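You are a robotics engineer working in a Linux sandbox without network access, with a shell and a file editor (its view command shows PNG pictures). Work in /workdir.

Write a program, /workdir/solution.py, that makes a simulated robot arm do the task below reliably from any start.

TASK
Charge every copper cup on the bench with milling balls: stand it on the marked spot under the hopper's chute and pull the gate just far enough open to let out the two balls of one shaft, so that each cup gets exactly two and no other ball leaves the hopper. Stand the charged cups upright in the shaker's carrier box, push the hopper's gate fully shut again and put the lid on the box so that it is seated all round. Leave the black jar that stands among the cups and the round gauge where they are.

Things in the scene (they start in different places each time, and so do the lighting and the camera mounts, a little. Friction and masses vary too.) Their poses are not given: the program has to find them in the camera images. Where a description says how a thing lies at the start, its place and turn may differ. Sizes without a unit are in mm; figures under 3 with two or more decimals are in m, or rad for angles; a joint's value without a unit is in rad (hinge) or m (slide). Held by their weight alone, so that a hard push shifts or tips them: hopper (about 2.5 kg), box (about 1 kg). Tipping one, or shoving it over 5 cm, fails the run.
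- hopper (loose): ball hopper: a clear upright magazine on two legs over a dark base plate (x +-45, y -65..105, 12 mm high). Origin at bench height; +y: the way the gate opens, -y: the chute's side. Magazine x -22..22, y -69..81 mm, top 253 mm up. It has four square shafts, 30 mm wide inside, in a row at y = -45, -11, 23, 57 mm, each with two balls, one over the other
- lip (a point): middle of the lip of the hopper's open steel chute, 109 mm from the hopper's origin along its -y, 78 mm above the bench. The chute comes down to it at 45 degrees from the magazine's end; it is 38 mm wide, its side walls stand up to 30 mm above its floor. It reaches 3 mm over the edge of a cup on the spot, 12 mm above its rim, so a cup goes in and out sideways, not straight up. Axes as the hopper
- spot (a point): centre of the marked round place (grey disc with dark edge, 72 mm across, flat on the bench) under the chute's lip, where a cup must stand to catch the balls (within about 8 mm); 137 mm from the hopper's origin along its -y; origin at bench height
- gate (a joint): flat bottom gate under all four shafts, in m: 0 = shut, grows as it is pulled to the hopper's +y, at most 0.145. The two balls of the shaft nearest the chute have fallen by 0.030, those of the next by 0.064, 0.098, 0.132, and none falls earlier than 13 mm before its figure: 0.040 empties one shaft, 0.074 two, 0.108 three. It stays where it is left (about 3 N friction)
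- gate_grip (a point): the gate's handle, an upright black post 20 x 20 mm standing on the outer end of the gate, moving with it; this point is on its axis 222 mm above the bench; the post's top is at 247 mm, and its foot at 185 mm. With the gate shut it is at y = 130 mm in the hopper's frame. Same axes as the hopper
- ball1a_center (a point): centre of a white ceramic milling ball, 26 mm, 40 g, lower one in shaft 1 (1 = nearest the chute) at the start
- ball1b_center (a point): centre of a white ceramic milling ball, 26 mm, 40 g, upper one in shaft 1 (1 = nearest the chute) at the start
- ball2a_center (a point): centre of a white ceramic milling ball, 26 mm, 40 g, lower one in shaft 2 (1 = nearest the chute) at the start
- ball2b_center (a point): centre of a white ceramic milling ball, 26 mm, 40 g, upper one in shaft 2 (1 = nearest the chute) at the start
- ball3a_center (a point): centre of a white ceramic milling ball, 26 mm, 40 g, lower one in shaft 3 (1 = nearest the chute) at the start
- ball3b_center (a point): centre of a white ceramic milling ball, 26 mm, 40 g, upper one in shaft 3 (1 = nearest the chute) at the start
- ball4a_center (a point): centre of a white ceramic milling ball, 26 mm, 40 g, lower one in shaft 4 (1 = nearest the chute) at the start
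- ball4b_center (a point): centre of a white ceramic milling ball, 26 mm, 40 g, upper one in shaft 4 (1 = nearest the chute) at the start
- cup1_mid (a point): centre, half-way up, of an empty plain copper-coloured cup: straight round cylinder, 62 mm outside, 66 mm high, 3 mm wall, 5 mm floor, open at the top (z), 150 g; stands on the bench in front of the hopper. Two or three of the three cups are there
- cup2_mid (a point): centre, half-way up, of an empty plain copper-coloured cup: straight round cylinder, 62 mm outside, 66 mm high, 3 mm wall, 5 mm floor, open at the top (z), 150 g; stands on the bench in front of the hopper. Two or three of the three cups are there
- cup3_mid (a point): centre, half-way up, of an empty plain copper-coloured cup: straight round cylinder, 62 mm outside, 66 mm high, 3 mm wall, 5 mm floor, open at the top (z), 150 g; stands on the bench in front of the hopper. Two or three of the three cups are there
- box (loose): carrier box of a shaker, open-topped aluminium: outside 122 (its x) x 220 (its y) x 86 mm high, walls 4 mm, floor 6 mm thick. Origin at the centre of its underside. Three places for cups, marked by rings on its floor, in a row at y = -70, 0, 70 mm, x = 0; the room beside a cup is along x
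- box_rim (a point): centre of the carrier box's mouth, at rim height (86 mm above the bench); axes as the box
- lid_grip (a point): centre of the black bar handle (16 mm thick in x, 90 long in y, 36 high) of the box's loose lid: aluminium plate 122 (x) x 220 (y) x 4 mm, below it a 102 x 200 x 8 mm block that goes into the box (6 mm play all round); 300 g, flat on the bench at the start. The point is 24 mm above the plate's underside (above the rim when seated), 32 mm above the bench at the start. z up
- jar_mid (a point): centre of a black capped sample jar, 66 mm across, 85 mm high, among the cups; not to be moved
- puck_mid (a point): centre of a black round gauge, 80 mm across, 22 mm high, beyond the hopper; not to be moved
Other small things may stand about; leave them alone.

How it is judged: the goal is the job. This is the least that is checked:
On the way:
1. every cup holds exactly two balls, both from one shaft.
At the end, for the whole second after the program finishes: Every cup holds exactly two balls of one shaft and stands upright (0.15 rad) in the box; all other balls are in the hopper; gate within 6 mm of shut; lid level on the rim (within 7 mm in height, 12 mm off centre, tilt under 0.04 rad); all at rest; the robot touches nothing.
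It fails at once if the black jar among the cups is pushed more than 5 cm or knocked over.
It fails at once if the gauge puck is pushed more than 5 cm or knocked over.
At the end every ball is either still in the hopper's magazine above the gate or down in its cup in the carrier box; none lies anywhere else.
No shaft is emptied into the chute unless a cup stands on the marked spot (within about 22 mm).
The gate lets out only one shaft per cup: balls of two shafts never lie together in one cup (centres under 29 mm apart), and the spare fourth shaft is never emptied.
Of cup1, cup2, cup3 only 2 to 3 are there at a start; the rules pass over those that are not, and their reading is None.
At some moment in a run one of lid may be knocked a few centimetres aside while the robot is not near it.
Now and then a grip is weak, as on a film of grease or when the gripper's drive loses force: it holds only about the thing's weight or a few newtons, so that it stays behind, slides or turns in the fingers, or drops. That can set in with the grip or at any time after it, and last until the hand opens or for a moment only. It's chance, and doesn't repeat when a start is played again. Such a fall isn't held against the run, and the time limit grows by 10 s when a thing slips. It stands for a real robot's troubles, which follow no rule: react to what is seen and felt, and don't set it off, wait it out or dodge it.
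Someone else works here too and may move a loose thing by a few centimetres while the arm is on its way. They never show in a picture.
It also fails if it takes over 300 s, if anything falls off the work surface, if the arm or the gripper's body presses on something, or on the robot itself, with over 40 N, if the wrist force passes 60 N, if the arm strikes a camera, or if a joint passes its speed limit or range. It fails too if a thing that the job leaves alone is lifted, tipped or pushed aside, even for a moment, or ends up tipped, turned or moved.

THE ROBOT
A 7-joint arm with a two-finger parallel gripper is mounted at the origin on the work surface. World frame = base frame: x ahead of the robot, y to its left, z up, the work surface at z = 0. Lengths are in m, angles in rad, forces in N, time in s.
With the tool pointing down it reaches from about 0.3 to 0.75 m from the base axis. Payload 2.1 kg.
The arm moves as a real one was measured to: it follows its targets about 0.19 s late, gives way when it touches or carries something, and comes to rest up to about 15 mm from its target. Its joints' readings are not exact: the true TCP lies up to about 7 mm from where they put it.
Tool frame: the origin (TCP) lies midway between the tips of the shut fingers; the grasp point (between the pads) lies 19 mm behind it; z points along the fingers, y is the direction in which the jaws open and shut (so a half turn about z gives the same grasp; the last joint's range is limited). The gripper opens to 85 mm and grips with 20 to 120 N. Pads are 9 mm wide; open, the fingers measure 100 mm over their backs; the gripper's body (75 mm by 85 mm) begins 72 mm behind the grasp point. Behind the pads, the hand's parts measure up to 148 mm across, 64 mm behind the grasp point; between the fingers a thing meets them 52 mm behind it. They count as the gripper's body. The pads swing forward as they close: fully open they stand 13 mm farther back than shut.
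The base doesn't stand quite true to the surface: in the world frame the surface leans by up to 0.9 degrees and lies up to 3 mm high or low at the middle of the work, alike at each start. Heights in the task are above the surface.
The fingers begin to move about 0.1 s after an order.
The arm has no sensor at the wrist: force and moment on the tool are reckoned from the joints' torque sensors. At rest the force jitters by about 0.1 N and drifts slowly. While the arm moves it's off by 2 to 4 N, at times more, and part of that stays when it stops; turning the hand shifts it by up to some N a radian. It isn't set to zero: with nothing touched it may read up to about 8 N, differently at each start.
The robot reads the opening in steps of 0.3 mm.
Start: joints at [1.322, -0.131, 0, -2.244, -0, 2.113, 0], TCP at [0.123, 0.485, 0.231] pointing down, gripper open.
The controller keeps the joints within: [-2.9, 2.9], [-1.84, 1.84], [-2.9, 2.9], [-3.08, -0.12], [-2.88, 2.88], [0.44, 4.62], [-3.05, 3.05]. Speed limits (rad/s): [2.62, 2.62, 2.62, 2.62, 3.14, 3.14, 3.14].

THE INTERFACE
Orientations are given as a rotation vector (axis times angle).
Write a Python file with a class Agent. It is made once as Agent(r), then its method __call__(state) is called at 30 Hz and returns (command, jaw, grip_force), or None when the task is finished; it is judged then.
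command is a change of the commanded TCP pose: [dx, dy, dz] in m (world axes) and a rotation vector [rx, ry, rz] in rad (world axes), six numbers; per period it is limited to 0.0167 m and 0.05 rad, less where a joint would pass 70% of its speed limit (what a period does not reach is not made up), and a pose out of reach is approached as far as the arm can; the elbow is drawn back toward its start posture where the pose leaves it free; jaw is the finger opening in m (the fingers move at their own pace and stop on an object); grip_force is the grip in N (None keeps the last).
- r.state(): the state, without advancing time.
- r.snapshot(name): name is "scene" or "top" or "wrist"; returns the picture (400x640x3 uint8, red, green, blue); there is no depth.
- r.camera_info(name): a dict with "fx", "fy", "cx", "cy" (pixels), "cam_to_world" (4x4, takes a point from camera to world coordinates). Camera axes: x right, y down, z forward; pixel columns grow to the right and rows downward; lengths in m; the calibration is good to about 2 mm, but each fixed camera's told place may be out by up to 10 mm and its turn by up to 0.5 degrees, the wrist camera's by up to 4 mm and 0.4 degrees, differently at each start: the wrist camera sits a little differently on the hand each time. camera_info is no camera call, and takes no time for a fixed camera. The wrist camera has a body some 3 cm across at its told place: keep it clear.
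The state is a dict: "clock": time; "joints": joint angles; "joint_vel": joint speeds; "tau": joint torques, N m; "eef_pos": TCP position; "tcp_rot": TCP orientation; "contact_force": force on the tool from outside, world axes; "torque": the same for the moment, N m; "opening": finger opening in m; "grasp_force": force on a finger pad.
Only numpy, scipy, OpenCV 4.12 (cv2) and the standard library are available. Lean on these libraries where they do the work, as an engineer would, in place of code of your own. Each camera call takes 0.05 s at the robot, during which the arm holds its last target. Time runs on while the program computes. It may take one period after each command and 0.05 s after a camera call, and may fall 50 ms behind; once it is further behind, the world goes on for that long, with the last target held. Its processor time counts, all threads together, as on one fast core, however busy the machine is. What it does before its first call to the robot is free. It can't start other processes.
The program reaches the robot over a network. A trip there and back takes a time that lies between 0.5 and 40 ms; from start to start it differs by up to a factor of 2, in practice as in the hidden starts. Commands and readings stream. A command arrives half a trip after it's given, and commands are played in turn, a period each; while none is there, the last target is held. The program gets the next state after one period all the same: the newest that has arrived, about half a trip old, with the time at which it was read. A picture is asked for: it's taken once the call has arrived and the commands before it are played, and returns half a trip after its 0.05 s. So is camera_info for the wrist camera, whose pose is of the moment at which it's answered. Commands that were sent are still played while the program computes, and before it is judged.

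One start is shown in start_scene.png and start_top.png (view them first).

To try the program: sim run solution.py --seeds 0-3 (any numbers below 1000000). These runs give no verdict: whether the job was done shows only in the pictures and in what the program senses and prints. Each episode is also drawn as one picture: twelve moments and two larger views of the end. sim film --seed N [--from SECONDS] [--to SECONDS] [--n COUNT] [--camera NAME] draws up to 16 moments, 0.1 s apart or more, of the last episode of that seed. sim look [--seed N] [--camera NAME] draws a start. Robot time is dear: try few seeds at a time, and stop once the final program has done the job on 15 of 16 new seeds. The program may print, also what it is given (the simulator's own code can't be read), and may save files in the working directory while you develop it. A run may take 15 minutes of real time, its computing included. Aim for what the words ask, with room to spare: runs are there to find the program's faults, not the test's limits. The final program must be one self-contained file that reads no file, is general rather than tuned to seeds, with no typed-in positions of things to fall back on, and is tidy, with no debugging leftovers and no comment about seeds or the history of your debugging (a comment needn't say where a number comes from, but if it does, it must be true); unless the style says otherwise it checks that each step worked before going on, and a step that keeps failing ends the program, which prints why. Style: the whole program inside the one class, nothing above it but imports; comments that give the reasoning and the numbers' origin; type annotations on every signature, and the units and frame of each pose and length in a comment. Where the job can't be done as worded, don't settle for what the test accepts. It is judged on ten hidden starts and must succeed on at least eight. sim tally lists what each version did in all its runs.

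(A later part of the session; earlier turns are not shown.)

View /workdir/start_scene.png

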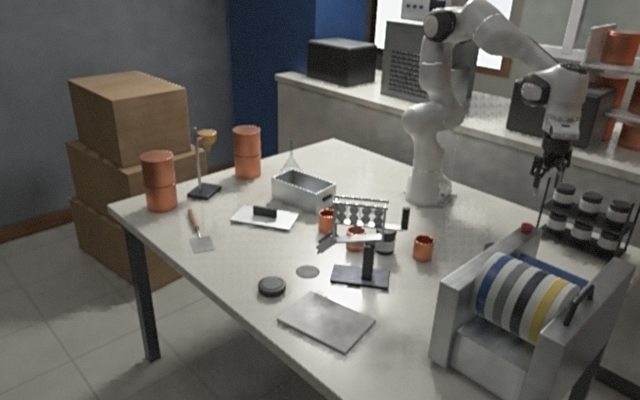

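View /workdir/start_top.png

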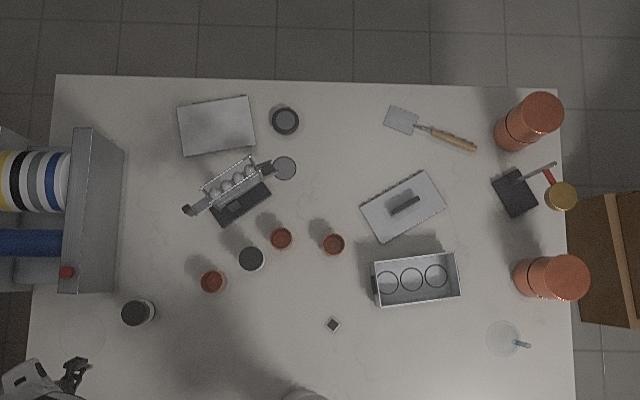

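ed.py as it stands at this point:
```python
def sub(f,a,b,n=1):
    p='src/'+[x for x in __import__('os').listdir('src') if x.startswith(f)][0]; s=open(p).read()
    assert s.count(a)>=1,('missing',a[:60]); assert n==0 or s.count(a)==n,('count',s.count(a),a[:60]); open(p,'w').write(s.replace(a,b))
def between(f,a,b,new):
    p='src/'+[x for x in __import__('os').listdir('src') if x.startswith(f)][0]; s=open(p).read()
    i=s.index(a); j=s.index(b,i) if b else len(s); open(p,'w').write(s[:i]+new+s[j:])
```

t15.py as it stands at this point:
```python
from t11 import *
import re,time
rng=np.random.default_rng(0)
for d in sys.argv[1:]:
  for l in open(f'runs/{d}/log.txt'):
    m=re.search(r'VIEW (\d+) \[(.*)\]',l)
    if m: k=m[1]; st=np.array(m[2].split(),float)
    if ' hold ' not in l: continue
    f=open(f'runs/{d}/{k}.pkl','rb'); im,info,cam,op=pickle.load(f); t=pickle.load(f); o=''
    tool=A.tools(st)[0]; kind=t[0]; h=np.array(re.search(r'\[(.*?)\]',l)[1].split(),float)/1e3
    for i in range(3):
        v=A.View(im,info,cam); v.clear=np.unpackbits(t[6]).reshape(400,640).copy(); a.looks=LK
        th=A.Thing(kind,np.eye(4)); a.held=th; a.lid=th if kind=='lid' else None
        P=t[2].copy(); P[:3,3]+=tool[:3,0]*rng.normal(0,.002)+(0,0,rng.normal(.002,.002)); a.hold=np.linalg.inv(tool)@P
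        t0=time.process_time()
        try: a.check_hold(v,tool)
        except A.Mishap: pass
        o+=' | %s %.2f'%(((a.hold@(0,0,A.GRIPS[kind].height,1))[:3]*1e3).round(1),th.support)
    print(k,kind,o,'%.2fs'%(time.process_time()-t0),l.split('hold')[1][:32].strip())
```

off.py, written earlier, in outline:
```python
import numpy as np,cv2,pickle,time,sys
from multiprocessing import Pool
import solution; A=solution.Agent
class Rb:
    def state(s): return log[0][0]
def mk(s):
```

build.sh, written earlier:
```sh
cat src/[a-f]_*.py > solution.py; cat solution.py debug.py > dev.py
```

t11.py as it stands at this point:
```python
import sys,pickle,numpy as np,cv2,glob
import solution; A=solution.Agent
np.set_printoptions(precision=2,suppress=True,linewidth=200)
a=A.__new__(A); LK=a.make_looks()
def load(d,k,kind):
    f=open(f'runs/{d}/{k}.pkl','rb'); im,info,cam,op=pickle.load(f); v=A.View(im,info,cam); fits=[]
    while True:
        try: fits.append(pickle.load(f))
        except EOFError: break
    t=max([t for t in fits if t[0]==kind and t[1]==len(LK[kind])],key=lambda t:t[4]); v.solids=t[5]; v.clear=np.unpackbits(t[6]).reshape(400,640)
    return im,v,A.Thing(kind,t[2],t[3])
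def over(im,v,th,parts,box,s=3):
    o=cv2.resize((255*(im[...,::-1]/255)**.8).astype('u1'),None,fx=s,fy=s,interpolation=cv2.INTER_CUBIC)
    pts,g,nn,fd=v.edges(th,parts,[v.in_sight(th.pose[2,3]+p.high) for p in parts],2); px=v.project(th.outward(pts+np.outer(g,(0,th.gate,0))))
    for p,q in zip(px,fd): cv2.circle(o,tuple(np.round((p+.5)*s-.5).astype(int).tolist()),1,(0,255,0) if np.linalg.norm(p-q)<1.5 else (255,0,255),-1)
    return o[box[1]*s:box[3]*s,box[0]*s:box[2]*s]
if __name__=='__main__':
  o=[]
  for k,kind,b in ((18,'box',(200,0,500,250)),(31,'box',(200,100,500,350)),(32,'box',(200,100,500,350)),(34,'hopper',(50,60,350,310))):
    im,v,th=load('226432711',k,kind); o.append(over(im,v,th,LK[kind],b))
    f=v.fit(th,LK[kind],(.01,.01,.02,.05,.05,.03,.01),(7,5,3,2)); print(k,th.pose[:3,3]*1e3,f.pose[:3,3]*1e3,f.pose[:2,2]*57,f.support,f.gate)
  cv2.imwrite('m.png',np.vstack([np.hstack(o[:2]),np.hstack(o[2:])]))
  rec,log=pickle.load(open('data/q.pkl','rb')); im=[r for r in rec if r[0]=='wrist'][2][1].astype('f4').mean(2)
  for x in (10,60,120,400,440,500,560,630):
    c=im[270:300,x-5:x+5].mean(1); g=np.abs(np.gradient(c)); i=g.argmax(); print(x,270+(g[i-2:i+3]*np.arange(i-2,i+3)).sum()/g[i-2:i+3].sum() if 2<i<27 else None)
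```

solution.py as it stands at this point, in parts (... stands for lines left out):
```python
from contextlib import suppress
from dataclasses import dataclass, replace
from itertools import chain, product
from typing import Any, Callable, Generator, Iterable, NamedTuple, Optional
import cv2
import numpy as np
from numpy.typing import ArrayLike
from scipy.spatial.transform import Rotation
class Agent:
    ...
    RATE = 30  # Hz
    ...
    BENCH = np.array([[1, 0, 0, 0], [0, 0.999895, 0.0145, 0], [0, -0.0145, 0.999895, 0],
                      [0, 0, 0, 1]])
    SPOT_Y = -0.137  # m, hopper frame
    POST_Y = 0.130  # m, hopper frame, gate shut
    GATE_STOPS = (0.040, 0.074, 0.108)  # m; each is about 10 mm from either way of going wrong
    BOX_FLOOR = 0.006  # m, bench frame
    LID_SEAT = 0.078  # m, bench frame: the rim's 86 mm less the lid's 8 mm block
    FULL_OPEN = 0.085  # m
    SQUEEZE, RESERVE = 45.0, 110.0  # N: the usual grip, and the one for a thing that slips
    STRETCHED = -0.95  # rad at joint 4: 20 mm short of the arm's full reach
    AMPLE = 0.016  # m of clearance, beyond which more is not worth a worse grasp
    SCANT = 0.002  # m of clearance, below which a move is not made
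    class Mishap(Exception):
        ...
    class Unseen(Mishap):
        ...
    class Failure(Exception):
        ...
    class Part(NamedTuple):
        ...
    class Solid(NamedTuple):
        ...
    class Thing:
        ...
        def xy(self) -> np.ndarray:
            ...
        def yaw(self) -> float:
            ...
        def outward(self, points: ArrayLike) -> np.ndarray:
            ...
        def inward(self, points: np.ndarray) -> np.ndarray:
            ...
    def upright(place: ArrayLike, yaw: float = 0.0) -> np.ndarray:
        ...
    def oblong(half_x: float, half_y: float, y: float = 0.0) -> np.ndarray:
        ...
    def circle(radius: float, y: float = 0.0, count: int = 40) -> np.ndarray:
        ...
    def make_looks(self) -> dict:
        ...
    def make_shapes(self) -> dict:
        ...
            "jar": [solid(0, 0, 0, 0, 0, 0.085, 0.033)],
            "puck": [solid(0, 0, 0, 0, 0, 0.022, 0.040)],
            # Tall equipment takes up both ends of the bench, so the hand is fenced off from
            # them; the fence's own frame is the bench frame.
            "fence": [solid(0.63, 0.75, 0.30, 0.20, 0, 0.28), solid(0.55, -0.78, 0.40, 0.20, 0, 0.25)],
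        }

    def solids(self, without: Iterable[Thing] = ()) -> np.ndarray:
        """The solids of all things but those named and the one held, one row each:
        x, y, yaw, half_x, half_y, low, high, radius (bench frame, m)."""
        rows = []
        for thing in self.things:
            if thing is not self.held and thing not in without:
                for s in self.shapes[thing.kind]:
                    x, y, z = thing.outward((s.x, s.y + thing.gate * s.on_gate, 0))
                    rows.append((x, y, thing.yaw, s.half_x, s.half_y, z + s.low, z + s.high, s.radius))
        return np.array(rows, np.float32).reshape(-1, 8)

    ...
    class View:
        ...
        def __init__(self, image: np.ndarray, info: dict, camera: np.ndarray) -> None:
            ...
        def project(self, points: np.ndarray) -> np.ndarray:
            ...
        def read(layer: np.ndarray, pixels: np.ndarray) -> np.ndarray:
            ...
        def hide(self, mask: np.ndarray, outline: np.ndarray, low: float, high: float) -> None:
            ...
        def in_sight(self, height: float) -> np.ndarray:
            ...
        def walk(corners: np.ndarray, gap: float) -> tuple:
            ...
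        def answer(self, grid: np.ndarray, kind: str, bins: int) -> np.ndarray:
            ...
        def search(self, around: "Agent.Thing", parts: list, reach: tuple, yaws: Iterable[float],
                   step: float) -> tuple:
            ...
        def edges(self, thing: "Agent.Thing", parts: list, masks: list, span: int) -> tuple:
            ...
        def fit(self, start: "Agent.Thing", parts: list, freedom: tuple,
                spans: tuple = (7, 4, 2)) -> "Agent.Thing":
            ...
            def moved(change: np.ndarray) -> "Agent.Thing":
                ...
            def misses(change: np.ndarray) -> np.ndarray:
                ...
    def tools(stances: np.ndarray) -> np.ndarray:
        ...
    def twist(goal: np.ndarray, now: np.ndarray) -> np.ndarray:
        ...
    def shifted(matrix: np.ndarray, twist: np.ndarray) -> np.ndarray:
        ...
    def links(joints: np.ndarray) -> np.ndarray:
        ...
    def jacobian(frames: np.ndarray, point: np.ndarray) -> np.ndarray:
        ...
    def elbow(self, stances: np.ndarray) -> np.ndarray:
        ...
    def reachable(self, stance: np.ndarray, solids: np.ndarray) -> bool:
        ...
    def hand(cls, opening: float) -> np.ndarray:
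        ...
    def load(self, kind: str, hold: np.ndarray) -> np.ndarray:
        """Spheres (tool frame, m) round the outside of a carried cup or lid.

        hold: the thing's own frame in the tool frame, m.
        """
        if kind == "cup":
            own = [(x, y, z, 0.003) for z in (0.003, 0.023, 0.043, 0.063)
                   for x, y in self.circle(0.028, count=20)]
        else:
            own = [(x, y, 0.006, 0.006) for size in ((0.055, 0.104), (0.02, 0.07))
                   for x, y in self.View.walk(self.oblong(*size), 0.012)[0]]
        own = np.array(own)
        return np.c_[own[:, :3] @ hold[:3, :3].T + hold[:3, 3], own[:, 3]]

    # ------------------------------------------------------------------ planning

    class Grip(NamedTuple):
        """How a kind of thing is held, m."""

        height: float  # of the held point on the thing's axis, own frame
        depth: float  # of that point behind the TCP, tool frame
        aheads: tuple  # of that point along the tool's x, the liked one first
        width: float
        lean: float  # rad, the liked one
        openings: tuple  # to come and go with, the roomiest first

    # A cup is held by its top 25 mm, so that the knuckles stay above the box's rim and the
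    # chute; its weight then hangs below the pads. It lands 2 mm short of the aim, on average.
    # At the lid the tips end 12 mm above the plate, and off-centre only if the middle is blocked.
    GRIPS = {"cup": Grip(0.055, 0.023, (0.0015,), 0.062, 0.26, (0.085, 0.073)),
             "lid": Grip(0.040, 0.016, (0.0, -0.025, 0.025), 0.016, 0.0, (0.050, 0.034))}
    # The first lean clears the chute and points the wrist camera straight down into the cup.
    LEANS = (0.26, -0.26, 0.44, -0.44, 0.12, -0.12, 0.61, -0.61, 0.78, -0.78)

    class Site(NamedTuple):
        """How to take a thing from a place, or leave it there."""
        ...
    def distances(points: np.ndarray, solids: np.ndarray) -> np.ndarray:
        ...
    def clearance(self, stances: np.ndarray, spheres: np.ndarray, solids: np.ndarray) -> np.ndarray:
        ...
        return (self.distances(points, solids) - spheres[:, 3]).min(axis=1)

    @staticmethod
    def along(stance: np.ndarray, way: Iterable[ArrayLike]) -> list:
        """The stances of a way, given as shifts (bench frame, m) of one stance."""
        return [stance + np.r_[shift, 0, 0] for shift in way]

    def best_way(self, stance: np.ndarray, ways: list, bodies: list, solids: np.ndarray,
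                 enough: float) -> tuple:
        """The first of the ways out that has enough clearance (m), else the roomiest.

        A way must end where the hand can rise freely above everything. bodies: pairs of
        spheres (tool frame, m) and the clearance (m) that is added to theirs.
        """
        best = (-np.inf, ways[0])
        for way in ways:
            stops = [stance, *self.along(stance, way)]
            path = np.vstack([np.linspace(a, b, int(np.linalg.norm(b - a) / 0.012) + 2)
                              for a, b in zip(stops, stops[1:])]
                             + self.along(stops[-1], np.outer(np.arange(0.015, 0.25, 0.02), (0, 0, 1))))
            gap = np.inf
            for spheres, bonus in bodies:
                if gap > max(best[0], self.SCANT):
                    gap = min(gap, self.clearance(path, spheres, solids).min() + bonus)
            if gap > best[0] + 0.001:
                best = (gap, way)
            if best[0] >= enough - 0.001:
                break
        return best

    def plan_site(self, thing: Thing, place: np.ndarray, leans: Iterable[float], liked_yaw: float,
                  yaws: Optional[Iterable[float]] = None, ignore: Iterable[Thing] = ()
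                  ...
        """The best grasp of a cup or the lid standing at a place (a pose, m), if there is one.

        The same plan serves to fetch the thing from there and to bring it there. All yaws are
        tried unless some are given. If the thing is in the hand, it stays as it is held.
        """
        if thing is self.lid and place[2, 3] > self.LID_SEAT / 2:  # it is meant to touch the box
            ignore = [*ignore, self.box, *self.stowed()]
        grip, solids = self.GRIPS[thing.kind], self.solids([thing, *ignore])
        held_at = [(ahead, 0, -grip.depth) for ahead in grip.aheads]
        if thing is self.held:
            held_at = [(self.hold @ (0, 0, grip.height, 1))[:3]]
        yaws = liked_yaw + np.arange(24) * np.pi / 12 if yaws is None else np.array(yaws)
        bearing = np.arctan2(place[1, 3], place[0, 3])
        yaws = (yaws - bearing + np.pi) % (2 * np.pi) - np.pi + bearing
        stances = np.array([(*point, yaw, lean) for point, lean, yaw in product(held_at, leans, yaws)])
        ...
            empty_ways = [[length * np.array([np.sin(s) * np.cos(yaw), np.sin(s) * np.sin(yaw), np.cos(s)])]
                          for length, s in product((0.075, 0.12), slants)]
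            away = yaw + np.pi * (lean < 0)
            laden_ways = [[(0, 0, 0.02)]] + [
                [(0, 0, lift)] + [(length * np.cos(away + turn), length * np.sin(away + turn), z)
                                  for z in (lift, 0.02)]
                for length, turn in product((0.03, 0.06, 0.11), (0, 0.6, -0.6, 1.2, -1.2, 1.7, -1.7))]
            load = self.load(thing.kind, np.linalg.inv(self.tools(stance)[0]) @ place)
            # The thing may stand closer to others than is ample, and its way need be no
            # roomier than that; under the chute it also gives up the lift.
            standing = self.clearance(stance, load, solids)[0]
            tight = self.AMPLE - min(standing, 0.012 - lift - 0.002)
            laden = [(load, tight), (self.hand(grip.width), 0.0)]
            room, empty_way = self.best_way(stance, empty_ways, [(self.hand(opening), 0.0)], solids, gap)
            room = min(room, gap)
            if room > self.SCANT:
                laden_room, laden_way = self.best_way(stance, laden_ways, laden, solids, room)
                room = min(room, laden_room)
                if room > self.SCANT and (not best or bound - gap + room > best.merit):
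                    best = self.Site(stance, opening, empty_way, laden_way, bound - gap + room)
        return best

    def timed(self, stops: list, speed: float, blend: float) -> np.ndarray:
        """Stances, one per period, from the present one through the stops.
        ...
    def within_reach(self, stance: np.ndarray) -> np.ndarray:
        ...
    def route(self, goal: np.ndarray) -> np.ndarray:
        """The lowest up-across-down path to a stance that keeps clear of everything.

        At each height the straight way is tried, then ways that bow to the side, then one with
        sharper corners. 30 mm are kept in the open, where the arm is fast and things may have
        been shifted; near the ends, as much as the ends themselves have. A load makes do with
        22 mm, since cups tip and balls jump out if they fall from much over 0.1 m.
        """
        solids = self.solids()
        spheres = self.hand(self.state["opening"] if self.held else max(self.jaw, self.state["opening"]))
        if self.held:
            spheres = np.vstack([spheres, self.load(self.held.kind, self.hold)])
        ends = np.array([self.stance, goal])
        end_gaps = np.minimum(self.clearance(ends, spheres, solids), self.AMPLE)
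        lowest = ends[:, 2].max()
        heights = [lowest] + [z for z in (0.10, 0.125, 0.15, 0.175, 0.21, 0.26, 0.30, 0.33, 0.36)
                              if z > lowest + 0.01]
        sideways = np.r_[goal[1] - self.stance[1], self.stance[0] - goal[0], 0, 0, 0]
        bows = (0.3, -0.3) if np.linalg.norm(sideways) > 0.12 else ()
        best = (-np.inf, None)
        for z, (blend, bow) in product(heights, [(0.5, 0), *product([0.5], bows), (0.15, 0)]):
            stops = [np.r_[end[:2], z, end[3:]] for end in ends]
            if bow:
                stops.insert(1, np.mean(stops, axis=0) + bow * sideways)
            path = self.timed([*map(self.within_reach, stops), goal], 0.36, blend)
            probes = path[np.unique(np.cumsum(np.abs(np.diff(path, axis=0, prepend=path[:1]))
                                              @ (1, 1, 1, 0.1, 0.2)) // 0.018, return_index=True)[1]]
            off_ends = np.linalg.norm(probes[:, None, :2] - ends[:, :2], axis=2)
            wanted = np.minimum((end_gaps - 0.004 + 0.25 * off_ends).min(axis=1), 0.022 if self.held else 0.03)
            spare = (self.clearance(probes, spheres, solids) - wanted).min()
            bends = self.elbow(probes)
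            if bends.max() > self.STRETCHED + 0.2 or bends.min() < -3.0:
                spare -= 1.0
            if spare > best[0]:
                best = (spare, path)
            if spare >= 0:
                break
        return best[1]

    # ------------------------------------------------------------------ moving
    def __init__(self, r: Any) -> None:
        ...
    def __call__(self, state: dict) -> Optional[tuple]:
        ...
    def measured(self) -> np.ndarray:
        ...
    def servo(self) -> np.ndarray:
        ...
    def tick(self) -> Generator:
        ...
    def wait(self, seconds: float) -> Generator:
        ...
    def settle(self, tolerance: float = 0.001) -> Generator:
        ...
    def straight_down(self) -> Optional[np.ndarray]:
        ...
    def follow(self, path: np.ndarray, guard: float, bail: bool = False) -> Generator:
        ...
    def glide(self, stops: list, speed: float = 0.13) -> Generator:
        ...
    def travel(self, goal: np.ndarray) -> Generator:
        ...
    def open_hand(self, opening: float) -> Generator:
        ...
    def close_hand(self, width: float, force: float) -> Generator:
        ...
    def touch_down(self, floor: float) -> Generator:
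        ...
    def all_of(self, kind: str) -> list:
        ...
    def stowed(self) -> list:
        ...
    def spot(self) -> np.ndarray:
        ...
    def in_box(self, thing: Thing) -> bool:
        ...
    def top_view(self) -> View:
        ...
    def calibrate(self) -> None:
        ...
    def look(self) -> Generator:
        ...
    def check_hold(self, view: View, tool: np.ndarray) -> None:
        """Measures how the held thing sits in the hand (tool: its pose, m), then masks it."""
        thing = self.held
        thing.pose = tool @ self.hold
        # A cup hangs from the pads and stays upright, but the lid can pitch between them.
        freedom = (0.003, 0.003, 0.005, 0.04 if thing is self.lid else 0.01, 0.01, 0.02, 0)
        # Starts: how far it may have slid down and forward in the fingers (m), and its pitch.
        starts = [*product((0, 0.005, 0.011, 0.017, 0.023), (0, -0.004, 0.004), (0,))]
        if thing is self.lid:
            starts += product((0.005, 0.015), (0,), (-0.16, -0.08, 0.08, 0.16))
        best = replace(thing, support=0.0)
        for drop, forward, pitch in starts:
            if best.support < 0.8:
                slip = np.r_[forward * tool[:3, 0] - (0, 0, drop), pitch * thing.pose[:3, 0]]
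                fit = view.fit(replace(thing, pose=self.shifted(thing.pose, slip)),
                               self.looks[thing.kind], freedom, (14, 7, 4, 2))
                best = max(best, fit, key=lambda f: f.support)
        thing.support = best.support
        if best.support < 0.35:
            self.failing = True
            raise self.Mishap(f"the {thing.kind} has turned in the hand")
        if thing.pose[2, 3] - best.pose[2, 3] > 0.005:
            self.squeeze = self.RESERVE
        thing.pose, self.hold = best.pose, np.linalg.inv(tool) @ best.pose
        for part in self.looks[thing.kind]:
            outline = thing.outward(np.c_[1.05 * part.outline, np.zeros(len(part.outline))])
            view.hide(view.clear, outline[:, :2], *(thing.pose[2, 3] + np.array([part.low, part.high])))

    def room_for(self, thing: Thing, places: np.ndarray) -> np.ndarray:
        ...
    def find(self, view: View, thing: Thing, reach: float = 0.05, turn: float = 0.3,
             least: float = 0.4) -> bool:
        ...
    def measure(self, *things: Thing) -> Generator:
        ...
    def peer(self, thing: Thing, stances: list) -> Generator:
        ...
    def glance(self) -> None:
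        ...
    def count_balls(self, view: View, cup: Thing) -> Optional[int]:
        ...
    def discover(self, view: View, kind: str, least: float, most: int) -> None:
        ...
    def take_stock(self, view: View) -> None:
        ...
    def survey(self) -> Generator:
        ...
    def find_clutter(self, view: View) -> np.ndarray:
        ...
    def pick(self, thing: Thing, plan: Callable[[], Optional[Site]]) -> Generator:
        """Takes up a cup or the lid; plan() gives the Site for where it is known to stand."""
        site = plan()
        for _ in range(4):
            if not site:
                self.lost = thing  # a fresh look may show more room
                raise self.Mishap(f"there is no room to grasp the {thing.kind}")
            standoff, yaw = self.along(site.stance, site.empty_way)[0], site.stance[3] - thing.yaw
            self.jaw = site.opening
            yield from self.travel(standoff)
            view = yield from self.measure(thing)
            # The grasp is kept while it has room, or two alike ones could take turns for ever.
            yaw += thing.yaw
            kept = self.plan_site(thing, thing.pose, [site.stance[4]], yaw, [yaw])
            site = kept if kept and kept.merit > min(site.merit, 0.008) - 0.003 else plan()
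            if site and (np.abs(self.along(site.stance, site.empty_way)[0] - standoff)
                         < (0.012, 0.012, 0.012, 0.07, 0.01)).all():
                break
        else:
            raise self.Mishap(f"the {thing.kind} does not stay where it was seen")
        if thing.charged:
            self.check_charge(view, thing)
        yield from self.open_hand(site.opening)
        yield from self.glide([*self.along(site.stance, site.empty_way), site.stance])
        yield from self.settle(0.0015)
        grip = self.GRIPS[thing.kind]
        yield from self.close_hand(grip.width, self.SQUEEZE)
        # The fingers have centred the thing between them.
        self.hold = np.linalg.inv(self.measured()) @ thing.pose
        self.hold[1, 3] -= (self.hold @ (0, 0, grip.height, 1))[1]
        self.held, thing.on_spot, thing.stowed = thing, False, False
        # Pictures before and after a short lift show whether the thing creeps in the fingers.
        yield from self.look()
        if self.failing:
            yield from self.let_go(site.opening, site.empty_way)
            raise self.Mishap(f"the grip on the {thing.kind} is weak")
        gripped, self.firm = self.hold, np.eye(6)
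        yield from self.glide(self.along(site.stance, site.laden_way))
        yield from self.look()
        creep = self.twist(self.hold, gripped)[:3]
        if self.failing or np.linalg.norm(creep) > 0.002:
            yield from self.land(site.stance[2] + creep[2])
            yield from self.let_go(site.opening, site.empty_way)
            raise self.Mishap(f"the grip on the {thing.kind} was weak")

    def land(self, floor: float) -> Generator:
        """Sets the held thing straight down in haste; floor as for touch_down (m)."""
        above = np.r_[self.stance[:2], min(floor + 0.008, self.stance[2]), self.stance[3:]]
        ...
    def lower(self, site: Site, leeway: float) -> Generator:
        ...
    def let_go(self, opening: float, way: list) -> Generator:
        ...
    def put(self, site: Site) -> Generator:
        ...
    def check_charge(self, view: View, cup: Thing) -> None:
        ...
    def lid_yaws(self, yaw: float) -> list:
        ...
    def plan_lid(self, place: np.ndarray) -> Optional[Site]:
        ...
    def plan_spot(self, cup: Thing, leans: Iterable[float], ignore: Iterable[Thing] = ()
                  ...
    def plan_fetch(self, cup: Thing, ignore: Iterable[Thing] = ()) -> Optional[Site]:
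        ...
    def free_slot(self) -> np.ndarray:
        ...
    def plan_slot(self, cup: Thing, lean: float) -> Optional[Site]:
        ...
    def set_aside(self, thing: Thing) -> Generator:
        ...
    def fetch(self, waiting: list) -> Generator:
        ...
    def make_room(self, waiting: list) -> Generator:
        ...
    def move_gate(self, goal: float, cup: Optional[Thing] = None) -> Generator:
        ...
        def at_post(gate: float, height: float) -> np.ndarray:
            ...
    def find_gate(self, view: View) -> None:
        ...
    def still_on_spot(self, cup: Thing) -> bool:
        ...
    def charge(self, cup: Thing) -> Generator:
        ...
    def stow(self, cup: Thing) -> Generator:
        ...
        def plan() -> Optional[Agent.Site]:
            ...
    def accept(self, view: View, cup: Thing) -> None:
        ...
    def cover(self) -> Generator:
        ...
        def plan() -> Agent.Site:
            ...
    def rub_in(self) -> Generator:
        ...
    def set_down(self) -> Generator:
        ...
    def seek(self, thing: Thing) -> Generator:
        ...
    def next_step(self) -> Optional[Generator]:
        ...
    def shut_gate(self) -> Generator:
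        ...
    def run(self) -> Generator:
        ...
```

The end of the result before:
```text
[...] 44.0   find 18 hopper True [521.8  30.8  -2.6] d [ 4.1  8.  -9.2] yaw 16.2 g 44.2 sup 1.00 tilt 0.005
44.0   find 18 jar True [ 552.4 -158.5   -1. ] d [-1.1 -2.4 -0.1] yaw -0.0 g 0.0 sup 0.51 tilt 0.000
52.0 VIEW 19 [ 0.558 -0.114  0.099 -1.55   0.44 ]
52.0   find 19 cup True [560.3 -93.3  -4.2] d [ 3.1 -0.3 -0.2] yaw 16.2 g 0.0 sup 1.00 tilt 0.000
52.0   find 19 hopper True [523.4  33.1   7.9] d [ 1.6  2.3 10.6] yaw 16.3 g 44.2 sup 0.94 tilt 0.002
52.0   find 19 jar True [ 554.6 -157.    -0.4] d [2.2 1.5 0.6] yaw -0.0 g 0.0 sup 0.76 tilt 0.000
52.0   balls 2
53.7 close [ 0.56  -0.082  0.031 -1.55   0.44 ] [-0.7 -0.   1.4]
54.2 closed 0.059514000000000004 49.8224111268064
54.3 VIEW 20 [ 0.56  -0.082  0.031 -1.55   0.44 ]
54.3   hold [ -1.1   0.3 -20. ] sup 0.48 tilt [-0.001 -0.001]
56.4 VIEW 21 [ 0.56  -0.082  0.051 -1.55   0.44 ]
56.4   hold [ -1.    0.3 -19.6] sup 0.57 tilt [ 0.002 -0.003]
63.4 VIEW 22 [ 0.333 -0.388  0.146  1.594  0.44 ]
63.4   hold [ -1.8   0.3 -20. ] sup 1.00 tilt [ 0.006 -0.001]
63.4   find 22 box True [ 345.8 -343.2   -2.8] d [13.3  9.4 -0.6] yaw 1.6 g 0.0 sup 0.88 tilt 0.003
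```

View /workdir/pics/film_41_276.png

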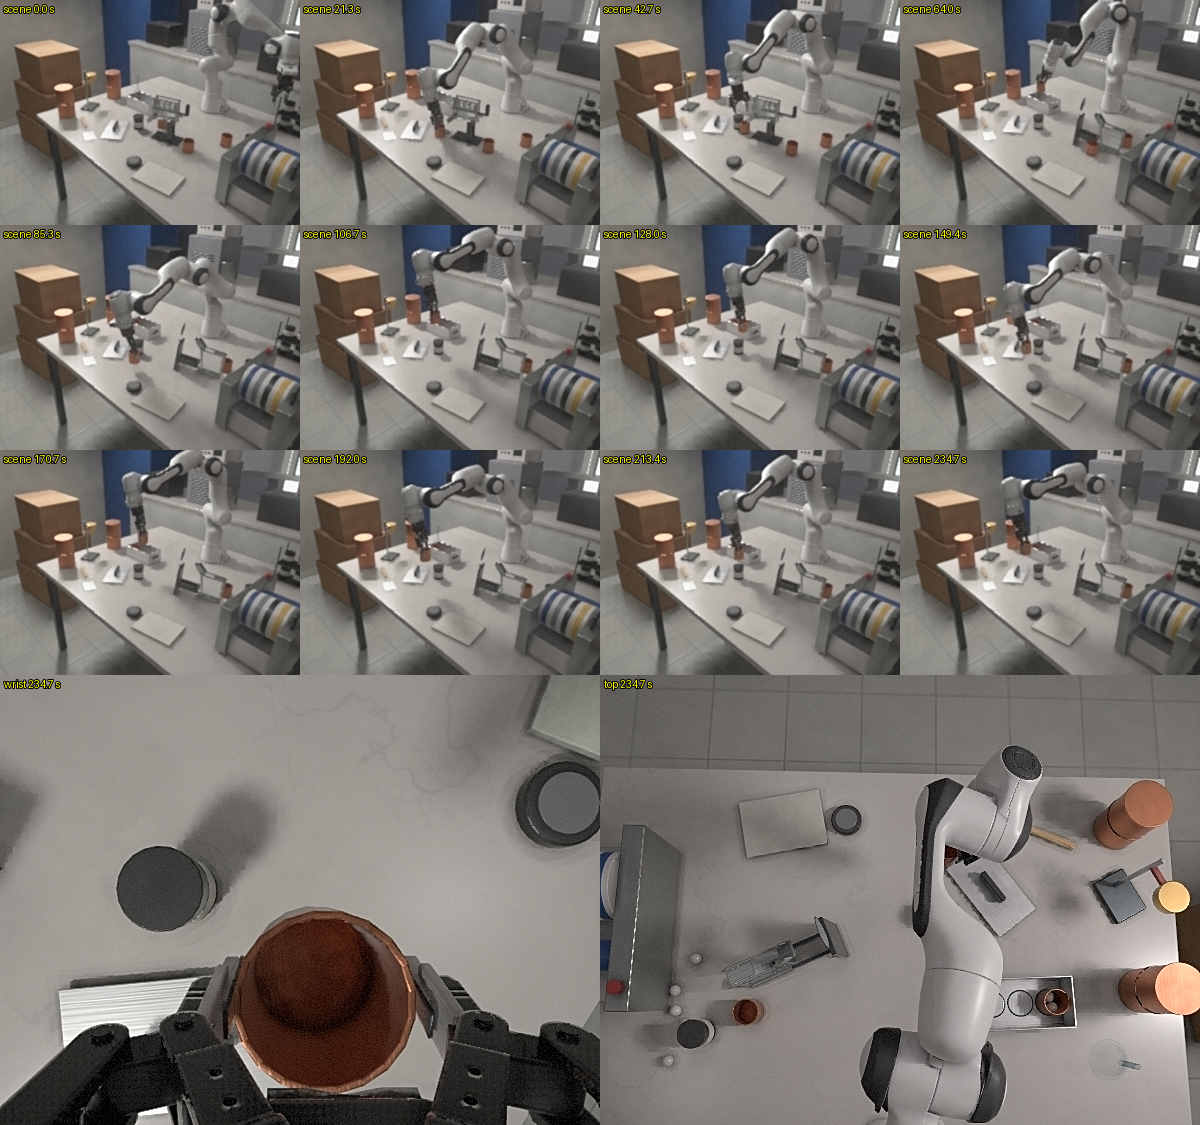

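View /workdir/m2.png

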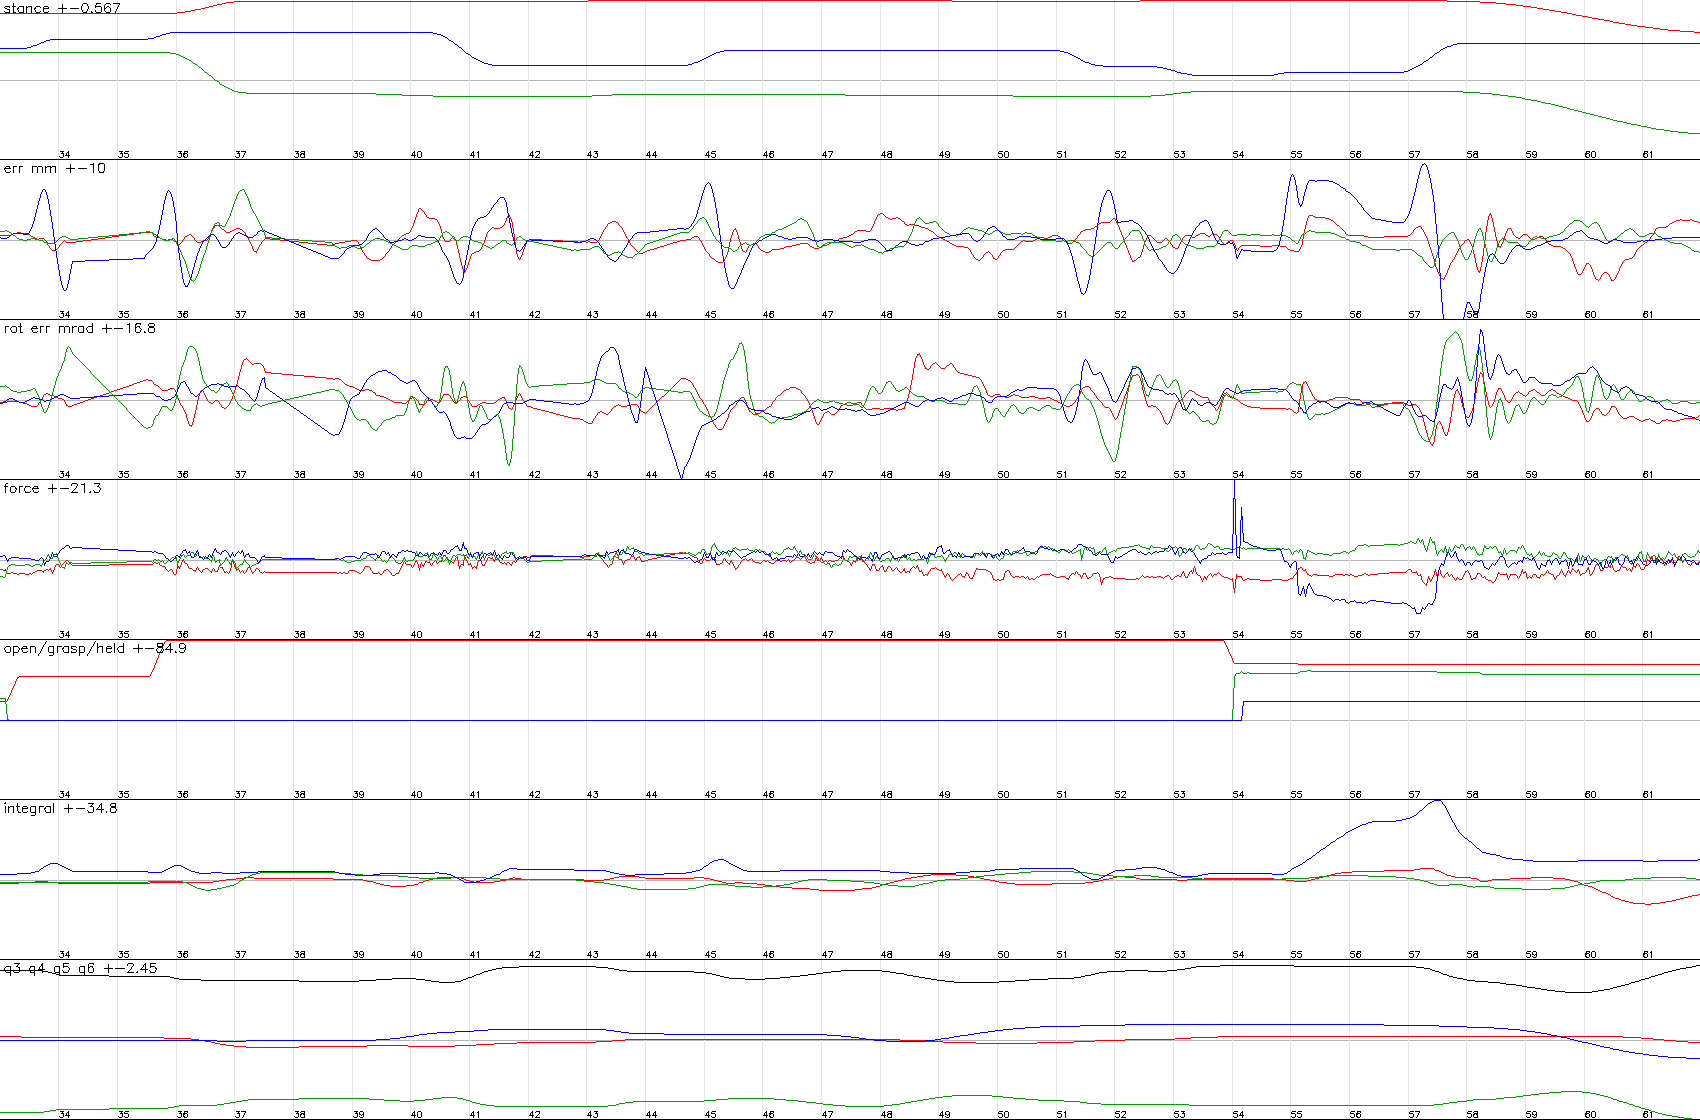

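```bash
cd /workdir && cat > p16.py <<'E'
from ed import *
between('b','''    def solids(self''','''        return np.array(rows, np.float32)''','''    def solids(self, without: Iterable[Thing] = (), level: float = -0.003) -> np.ndarray:
        """The solids of all things but those named and the one held, one row each:
        x, y, yaw, half_x, half_y, low, high, radius (bench frame, m).

        The hopper's height as seen can be out by more than the room under its chute, so it is
        stood on level (m), by default the height at which the bench is usually felt.
        """
        rows = []
        for thing in self.things:
            if thing is not self.held and thing not in without:
                for s in self.shapes[thing.kind]:
                    x, y, z = thing.outward((s.x, s.y + thing.gate * s.on_gate, 0))
                    z = level if thing is self.hopper else z
                    rows.append((x, y, thing.yaw, s.half_x, s.half_y, z + s.low, z + s.high, s.radius))
''')
sub('c','self.solids([thing, *ignore])\n        held_at','self.solids([thing, *ignore], min(place[2, 3], 0.005))\n        held_at')
sub('c','''    def best_way(self, stance: np.ndarray, ways: list, bodies: list, solids: np.ndarray,
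                 enough: float) -> tuple:''','''    def best_way(self, stance: np.ndarray, ways: list, bodies: list, enough: float) -> tuple:''')
sub('c','''bodies: pairs of
        spheres (tool frame, m) and the clearance (m) that is added to theirs.''','''bodies: spheres (tool
        frame, m), the solids that they must avoid, and a factor on their clearance.''')
sub('c','''            for spheres, bonus in bodies:
                if gap > max(best[0], self.SCANT):
                    gap = min(gap, self.clearance(path, spheres, solids).min() + bonus)''','''            for spheres, solids, factor in bodies:
                if gap > max(best[0], self.SCANT):
                    gap = min(gap, factor * self.clearance(path, spheres, solids).min())''')
between('c','''            load = self.load(thing.kind, np.linalg.inv''','''                room = min(room, laden_room)''','''            room, empty_way = self.best_way(stance, empty_ways, [(self.hand(opening), solids, 1)], gap)
            room = min(room, gap)
            if room > self.SCANT:
                # The thing must keep 4 mm from all else; the 7 mm left under the chute count as
                # ample. Only a solid that it already stands nearer than 6 mm to is shrunk to that.
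                load = self.load(thing.kind, np.linalg.inv(self.tools(stance)[0]) @ place)
                standing = np.array([self.clearance(stance, load, solid[None])[0] for solid in solids])
                shrunk = solids + np.outer(np.maximum(0.006 - standing, 0), (0, 0, 0, 0, 0, 1, -1, -1))
                laden = [(load + (0, 0, 0, 0.0035), shrunk, 4), (self.hand(grip.width), solids, 1)]
                laden_room, laden_way = self.best_way(stance, laden_ways, laden, room)
''')
sub('c','''            if spare >= 0:
                break
        return best[1]''','''            if spare >= 0:
                break
        if best[0] < -0.018:
            raise self.Mishap("there is no clear way for the hand")
        return best[1]''')
sub('f','''        yield from self.close_hand(grip.width, self.SQUEEZE)
''','''        unladen = self.state["contact_force"][2]
        yield from self.close_hand(grip.width, self.SQUEEZE)
''')
between('f','''        creep = self.twist(self.hold, gripped)''','''    def land''','''        creep = self.twist(self.hold, gripped)[:3]
        # No load weighs over 3 N, and a move shifts the reading by up to 4 N.
        caught = unladen - self.state["contact_force"][2] > 8.5
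        if caught or self.failing or np.linalg.norm(creep) > grip.creep:
            yield from self.land(site.stance[2] + creep[2])
            yield from self.let_go(site.opening, site.empty_way)
            raise self.Mishap(f"the {thing.kind} {'caught on something' if caught else 'crept in the hand'}")

''')
sub('c','''        openings: tuple  # to come''','''        creep: float  # the least slip in the fingers that pictures tell from their own error
        openings: tuple  # to come''')
sub('c','0.062, 0.26, (0.085','0.062, 0.26, 0.002, (0.085'); sub('c','0.016, 0.0, (0.050','0.016, 0.0, 0.004, (0.050')
between('e','''        # A cup hangs from the pads and stays upright''','''        thing.support = best.support''','''        # Starts: how far it may have slid down and forward in the fingers (m), and its pitch.
        # A cup hangs from the pads and stays upright, but the lid can pitch between them.
        starts = [*product((0, 0.005, 0.011, 0.017, 0.023), (0, -0.004, 0.004), (0,))]
        if thing is self.lid:
            starts += product((0.005, 0.015), (0,), (-0.16, -0.08, 0.08, 0.16))
        best = replace(thing, support=0.0)
        for drop, forward, pitch in starts:
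            if best.support < 0.8:
                slip = np.r_[forward * tool[:3, 0] - (0, 0, drop), pitch * thing.pose[:3, 0]]
                freedom = (0.003, 0.003, 0.005, 0.04 if pitch else 0.01, 0.01, 0.02, 0)
                fit = view.fit(replace(thing, pose=self.shifted(thing.pose, slip)),
                               self.looks[thing.kind], freedom, (14, 7, 4, 2))
                best = fit if fit.support > best.support + 0.08 else best
''')
E
python3 p16.py; sh build.sh; sed -i 's/a=A.__new__(A); LK/a=A.__new__(A); a.hopper=None; LK/' t11.py
OMP_NUM_THREADS=1 python3 t15.py 23323304627 23323319634 226877811 226432813 | grep lid
cat > t23.py <<'E'
# every laden way, replayed against the true solids: how deep does the load ever get?
from off import *
def job(s):
    a=mk(s); rng=np.random.default_rng(s); cups=a.all_of('cup'); c=cups[0]; o=[]; t0=time.process_time()
    a.things=[t for t in a.things if t.kind not in('cup','lid') or t is c or a.distances(a.spot()+(0,0,.01),a.solids(set(a.things)-{t}))>.065]
    for i in range(4):
        a.hopper.pose[2,3]=rng.uniform(-.004,.012)
        c.pose=a.upright(a.hopper.outward((rng.normal(0,.003),-.137+rng.uniform(-.02,.006),0))*(1,1,0)+(0,0,rng.uniform(-.005,.001)))
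        if a.distances(c.outward((0,0,.01)),a.solids([c]))<.028: continue
        p=a.plan_site(c,c.pose,a.LEANS[:6],a.hopper.yaw-np.pi/2)
        if not p: o.append(None); continue
        st=[p.stance,*a.along(p.stance,p.laden_way)]; st.append(st[-1]+(0,0,.2,0,0)); path=np.vstack([np.linspace(x,y,30) for x,y in zip(st,st[1:])])
        o.append(round(1e3*float(a.clearance(path,a.load('cup',np.linalg.inv(a.tools(p.stance)[0])@c.pose),a.solids(set(a.things)-{a.hopper},c.pose[2,3])).min()),1))
    return s,o,time.process_time()-t0
if __name__=='__main__':
    R=Pool(4).map(job,[*range(100),*range(200,300)]); v=[x for r in R for x in r[1] if x is not None]
    print(len(v),'least gap to hopper',sorted(v)[:5],'none',[(r[0],r[1]) for r in R if None in r[1]],'slowest',max(r[2] for r in R))
E
OMP_NUM_THREADS=1 python3 t23.py; OMP_NUM_THREADS=1 python3 off.py 0 100 > o0.txt; OMP_NUM_THREADS=1 python3 off.py 200 300 > o200.txt; grep -ih none o0.txt o200.txt | cut -c1-170
python3 - <<'E'
import numpy as np,glob,re
# force change over the lift in past runs
o=[]
for d in glob.glob('/workdir/runs/2[23]*'):
    try: n=np.fromfile(d+'/num.bin').reshape(-1,31); L=open(d+'/log.txt').read()
    except Exception: continue
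    for m in re.finditer(r'(\S+) close .*\n.*closed 0.0(?!19).*\n.*VIEW.*\n.*hold.*\n(\S+) VIEW',L):
        f=lambda t:n[np.abs(n[:,0]-t).argmin(),14]; o.append((round(f(float(m[1]))-f(float(m[2])),1),d[14:]))
o.sort(); print(len(o),o[len(o)//2],o[-6:])
E
```

```text
6 lid  | [ -1.4  -0.8 -16.8] 0.59 | [ -1.5  -0.8 -16.8] 0.59 | [ -1.5  -0.8 -16.8] 0.59 0.18s [ -1.5  -0.5 -16.5] sup 0.63 ti
7 lid  | [ -1.   -0.2 -17. ] 0.63 | [ -1.   -0.2 -16.8] 0.63 | [ -1.   -0.2 -16.9] 0.63 0.17s [ -1.5  -0.5 -16.5] sup 0.66 ti
63 lid  | [  4.2  -0.6 -13.2] 0.82 | [  4.1  -0.6 -13.2] 0.82 | [  4.3  -0.6 -12.9] 0.81 0.12s [  3.2  -0.5 -12.4] sup 0.82 ti
64 lid  | [ -3.5  -0.7 -12.7] 0.81 | [  3.8  -1.  -10.1] 0.80 | [  3.8  -1.  -10.2] 0.80 0.17s [  1.   -0.3 -14.5] sup 0.81 ti
67 lid  | [  1.3  -0.4 -16.6] 0.95 | [  1.3  -0.4 -16.6] 0.95 | [  1.3  -0.5 -16.6] 0.95 0.14s [  3.6  -0.5 -13. ] sup 0.73 ti
68 lid  | [  1.1  -0.2 -15.8] 0.92 | [  1.2  -0.2 -15.2] 0.92 | [  1.2  -0.2 -15.2] 0.92 0.14s [  1.9  -0.3 -15.7] sup 0.95 ti
71 lid  | [  1.6   0.6 -15.4] 0.92 | [  1.5   0.6 -15.6] 0.91 | [  2.4   0.5 -14.3] 0.73 0.17s [  4.7  -0.5 -11.8] sup 0.76 ti
72 lid  | [  2.1   0.4 -13. ] 0.73 | [  2.1   0.4 -12.9] 0.73 | [  2.2   0.4 -12.9] 0.71 0.18s [  1.9  -0.2 -14.2] sup 0.92 ti
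75 lid  | [  1.6  -0.6 -15.3] 0.91 | [  2.3  -0.7 -14.6] 0.74 | [  1.6  -0.6 -15.3] 0.91 0.13s [  2.4  -0.3 -14.1] sup 0.75 ti
76 lid  | [  1.5  -0.8 -12.1] 0.86 | [  1.3  -0.6 -13.7] 0.91 | [  2.   -0.7 -13.2] 0.77 0.18s [  2.   -0.2 -14.6] sup 0.95 ti
77 lid  | [  3.1  -0.8 -13.9] 0.87 | [  3.6  -1.1 -10.2] 0.81 | [  3.6  -1.2 -10. ] 0.80 0.10s [  1.9  -0.3 -15.1] sup 0.88 ti
6 lid  | [ -2.7  -0.4 -15.3] 0.64 | [ -2.8  -0.4 -15.3] 0.64 | [ -2.8  -0.4 -15.3] 0.64 0.17s [ -2.4  -0.4 -13.8] sup 0.68 ti
7 lid  | [ -2.8  -1.4 -14.1] 0.63 | [ -2.8  -1.4 -14.2] 0.63 | [ -2.8  -1.4 -14.2] 0.63 0.17s [-1.3 -1.5 -6. ] sup 0.68 tilt
10 lid  | [ -2.6  -0.3 -16.3] 0.67 | [ -2.6  -0.3 -16.3] 0.67 | [ -2.6  -0.3 -16.2] 0.64 0.18s [ -2.4  -0.1 -15.2] sup 0.70 ti
11 lid  | [ -2.6  -0.7 -15.5] 0.63 | [ -2.6  -0.7 -15.6] 0.63 | [ -2.6  -0.7 -15.4] 0.67 0.17s [ -2.7  -0.2 -15.1] sup 0.67 ti
32 lid  | [ -4.2  -0.3 -15.6] 0.60 | [ -4.1  -0.3 -15.6] 0.60 | [ -4.2  -0.3 -15.6] 0.60 0.17s [ -4.   -0.4 -13.1] sup 0.66 ti
33 lid  | [ -4.   -0.8 -14.8] 0.56 | [ -4.   -0.8 -14.8] 0.56 | [ -3.5  -1.  -13.9] 0.66 0.17s [ -4.6  -0.1 -14.9] sup 0.60 ti
36 lid  | [ -4.5  -0.  -15.7] 0.59 | [ -4.4  -0.  -15.6] 0.59 | [ -4.4  -0.  -15.7] 0.62 0.17s [ -3.3  -0.4 -13.4] sup 0.68 ti
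37 lid  | [ -3.9  -0.4 -14.5] 0.56 | [ -3.9  -0.4 -14.6] 0.56 | [ -3.9  -0.4 -14.6] 0.56 0.17s [ -3.7  -0.1 -15. ] sup 0.61 ti
61 lid  | [  0.9  -0.1 -14.5] 0.91 | [  0.9  -0.1 -14.5] 0.91 | [  0.9  -0.1 -14.6] 0.91 0.01s [  0.5  -0.1 -14.3] sup 0.91 ti
62 lid  | [  0.8   0.3 -14. ] 0.90 | [  0.8   0.3 -13.5] 0.89 | [  0.8   0.3 -13.8] 0.88 0.01s [  0.5  -0.  -14.4] sup 0.89 ti
63 lid  | [  3.8   0.3 -15.8] 0.75 | [  3.8   0.3 -15.9] 0.74 | [  4.   0. -14.] 0.88 0.11s [  0.7   0.  -14.9] sup 0.80 ti
43 lid  | [ -6.9  -0.2 -14.9] 0.56 | [ -5.8  -0.2 -14.6] 0.78 | [ -6.8  -0.1 -15.7] 0.62 0.17s [ -0.    0.  -15.5] sup 0.26 ti
47 lid  | [ -0.   -1.  -12.3] 0.81 | [  2.2  -1.  -13. ] 0.73 | [ -0.1  -1.  -12.6] 0.81 0.12s [  2.6  -0.4 -12.1] sup 0.72 ti
48 lid  | [  0.4  -1.1 -13.1] 0.81 | [  0.7  -1.1 -12.9] 0.76 | [  0.7  -1.1 -12.9] 0.76 0.17s [  1.9  -0.3 -12.3] sup 0.71 ti
49 lid  | [ -1.9  -0.4 -13.4] 0.81 | [ -1.9  -0.4 -13.3] 0.81 | [ -1.9  -0.4 -13.3] 0.82 0.12s [  1.9  -0.2 -13. ] sup 0.66 ti
31 lid  | [  2.1   0.4 -11.2] 0.85 | [  3.2   0.6 -12.7] 0.84 | [ 4.5  0.2 -9.6] 0.92 0.12s [  1.8  -0.4 -10.2] sup 0.72 ti
32 lid  | [  3.5  -1.1 -11.3] 0.83 | [  3.5  -1.1 -11.1] 0.81 | [  3.6  -1.1 -11. ] 0.84 0.01s [ 0.1 -1.4  1.8] sup 0.56 tilt
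33 lid  | [  3.2  -1.2 -11.6] 0.82 | [  4.5  -1.2 -11.7] 0.82 | [  3.2  -1.2 -11.5] 0.82 0.01s [ 0.  -1.5  1.9] sup 0.57 tilt
34 lid  | [  4.2  -0.9 -12.1] 0.87 | [  4.2  -0.9 -12.1] 0.87 | [  4.3  -0.9 -12.2] 0.86 0.02s [-1.  -2.   7.6] sup 0.61 tilt
35 lid  | [  3.    0.7 -11.9] 0.84 | [  3.1   0.7 -11.9] 0.82 | [ 4.7 -1.4 15.8] 0.58 0.17s [-1.1 -2.1  8.1] sup 0.57 tilt
788 least gap to hopper [7.0, 7.0, 7.0, 7.0, 7.0] none [] slowest 0.7453250699999998
179 (np.float64(2.1), '226432813') [(np.float64(4.6), '23323304627'), (np.float64(4.8), '23133774487'), (np.float64(5.0), '23323289486'), (np.float64(5.4), '228187020'), (np.float64(7.6), '228675729'), (np.float64(12.3), '23323294220')]
```

```bash
cd /workdir && cat > p17.py <<'E'
from ed import *
sub('f','[2] > 8.5','[2] > 9.0')
sub('f','# No load weighs over 3 N, and a move shifts the reading by up to 4 N.','# No load weighs over 3 N, and a move shifts the reading by some 4 N.')
sub('e','''        best = replace(thing, support=0.0)
        for drop, forward, pitch in starts:
            if best.support < 0.8:''','''        # A fit about as good as the last one is kept, so that a rival one does not pass for a slip.
        best, enough = replace(thing, support=0.0), np.clip(thing.support - 0.08, 0.55, 0.8)
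        for drop, forward, pitch in starts:
            if best.support < enough:''')
E
python3 p17.py; sh build.sh; sim run dev.py --seeds 276,106,108,109 2>&1 | tail -50
```

```text
seed 276: ran (73.8 s, 15.17 s of it while the program computed)
  peaks (forces smoothed over 0.04 s; joint_speed as a share of its limit): {'wrist_N': 11.42, 'joint_speed': 0.39}; upsets: ['lid knocked at 26.8 s', 'cup1 was moved 28 mm at 29.1 s']
  printed:
    DIR /workdir/runs/23397161636
    33 s: there is no room to grasp the cup; trying again
    36 s: there is no room to grasp the cup; trying again
    38 s: there is no room to grasp the cup; trying again
    39 s: there is no room to grasp the cup; trying again
    47 s: a charged cup holds 1 balls instead of 2; trying again
    53 s: the grip on the cup is weak; trying again
    56 s: a charged cup holds 1 balls instead of 2; trying again
    72 s: a charged cup holds 1 balls instead of 2; trying again
    Stopped: twelve steps brought no progress; last, a charged cup holds 1 balls instead of 2
seed 106: ran (193.26 s, 11.27 s of it while the program computed)
  peaks (forces smoothed over 0.04 s; joint_speed as a share of its limit): {'wrist_N': 20.85, 'joint_speed': 0.56}; upsets: ['lid knocked at 55.9 s']
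  printed:
    DIR /workdir/runs/23397159607
    104 s: the cup came down 0.010 m too high; trying again
    Done: 3 cups charged and boxed, gate shut, lid seated.
seed 108: ran (91.77 s, 17.6 s of it while the program computed)
  peaks (forces smoothed over 0.04 s; joint_speed as a share of its limit): {'wrist_N': 12.75, 'joint_speed': 0.54}; upsets: ['cup1 was moved 27 mm at 8.8 s', 'lid knocked at 37.9 s']
  printed:
    DIR /workdir/runs/23397174810
    17 s: the cup crept in the hand; trying again
    36 s: the cup is no longer on the spot; trying again
    Stopped: something that must stay where it is leaves no room on the spot
seed 109: ran (174.07 s, 9.2 s of it while the program computed)
  peaks (forces smoothed over 0.04 s; joint_speed as a share of its limit): {'wrist_N': 12.9, 'joint_speed': 0.56}
  printed:
    DIR /workdir/runs/23397173799
    101 s: the grip on the cup is weak; trying again
    Done: 3 cups charged and boxed, gate shut, lid seated.
seed 106 drawn, picture: /workdir/pics/film_45_106.png
seed 108 drawn, picture: /workdir/pics/film_45_108.png
seed 109 drawn, picture: /workdir/pics/film_45_109.png
seed 276 drawn, picture: /workdir/pics/film_45_276.png
4 run
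```

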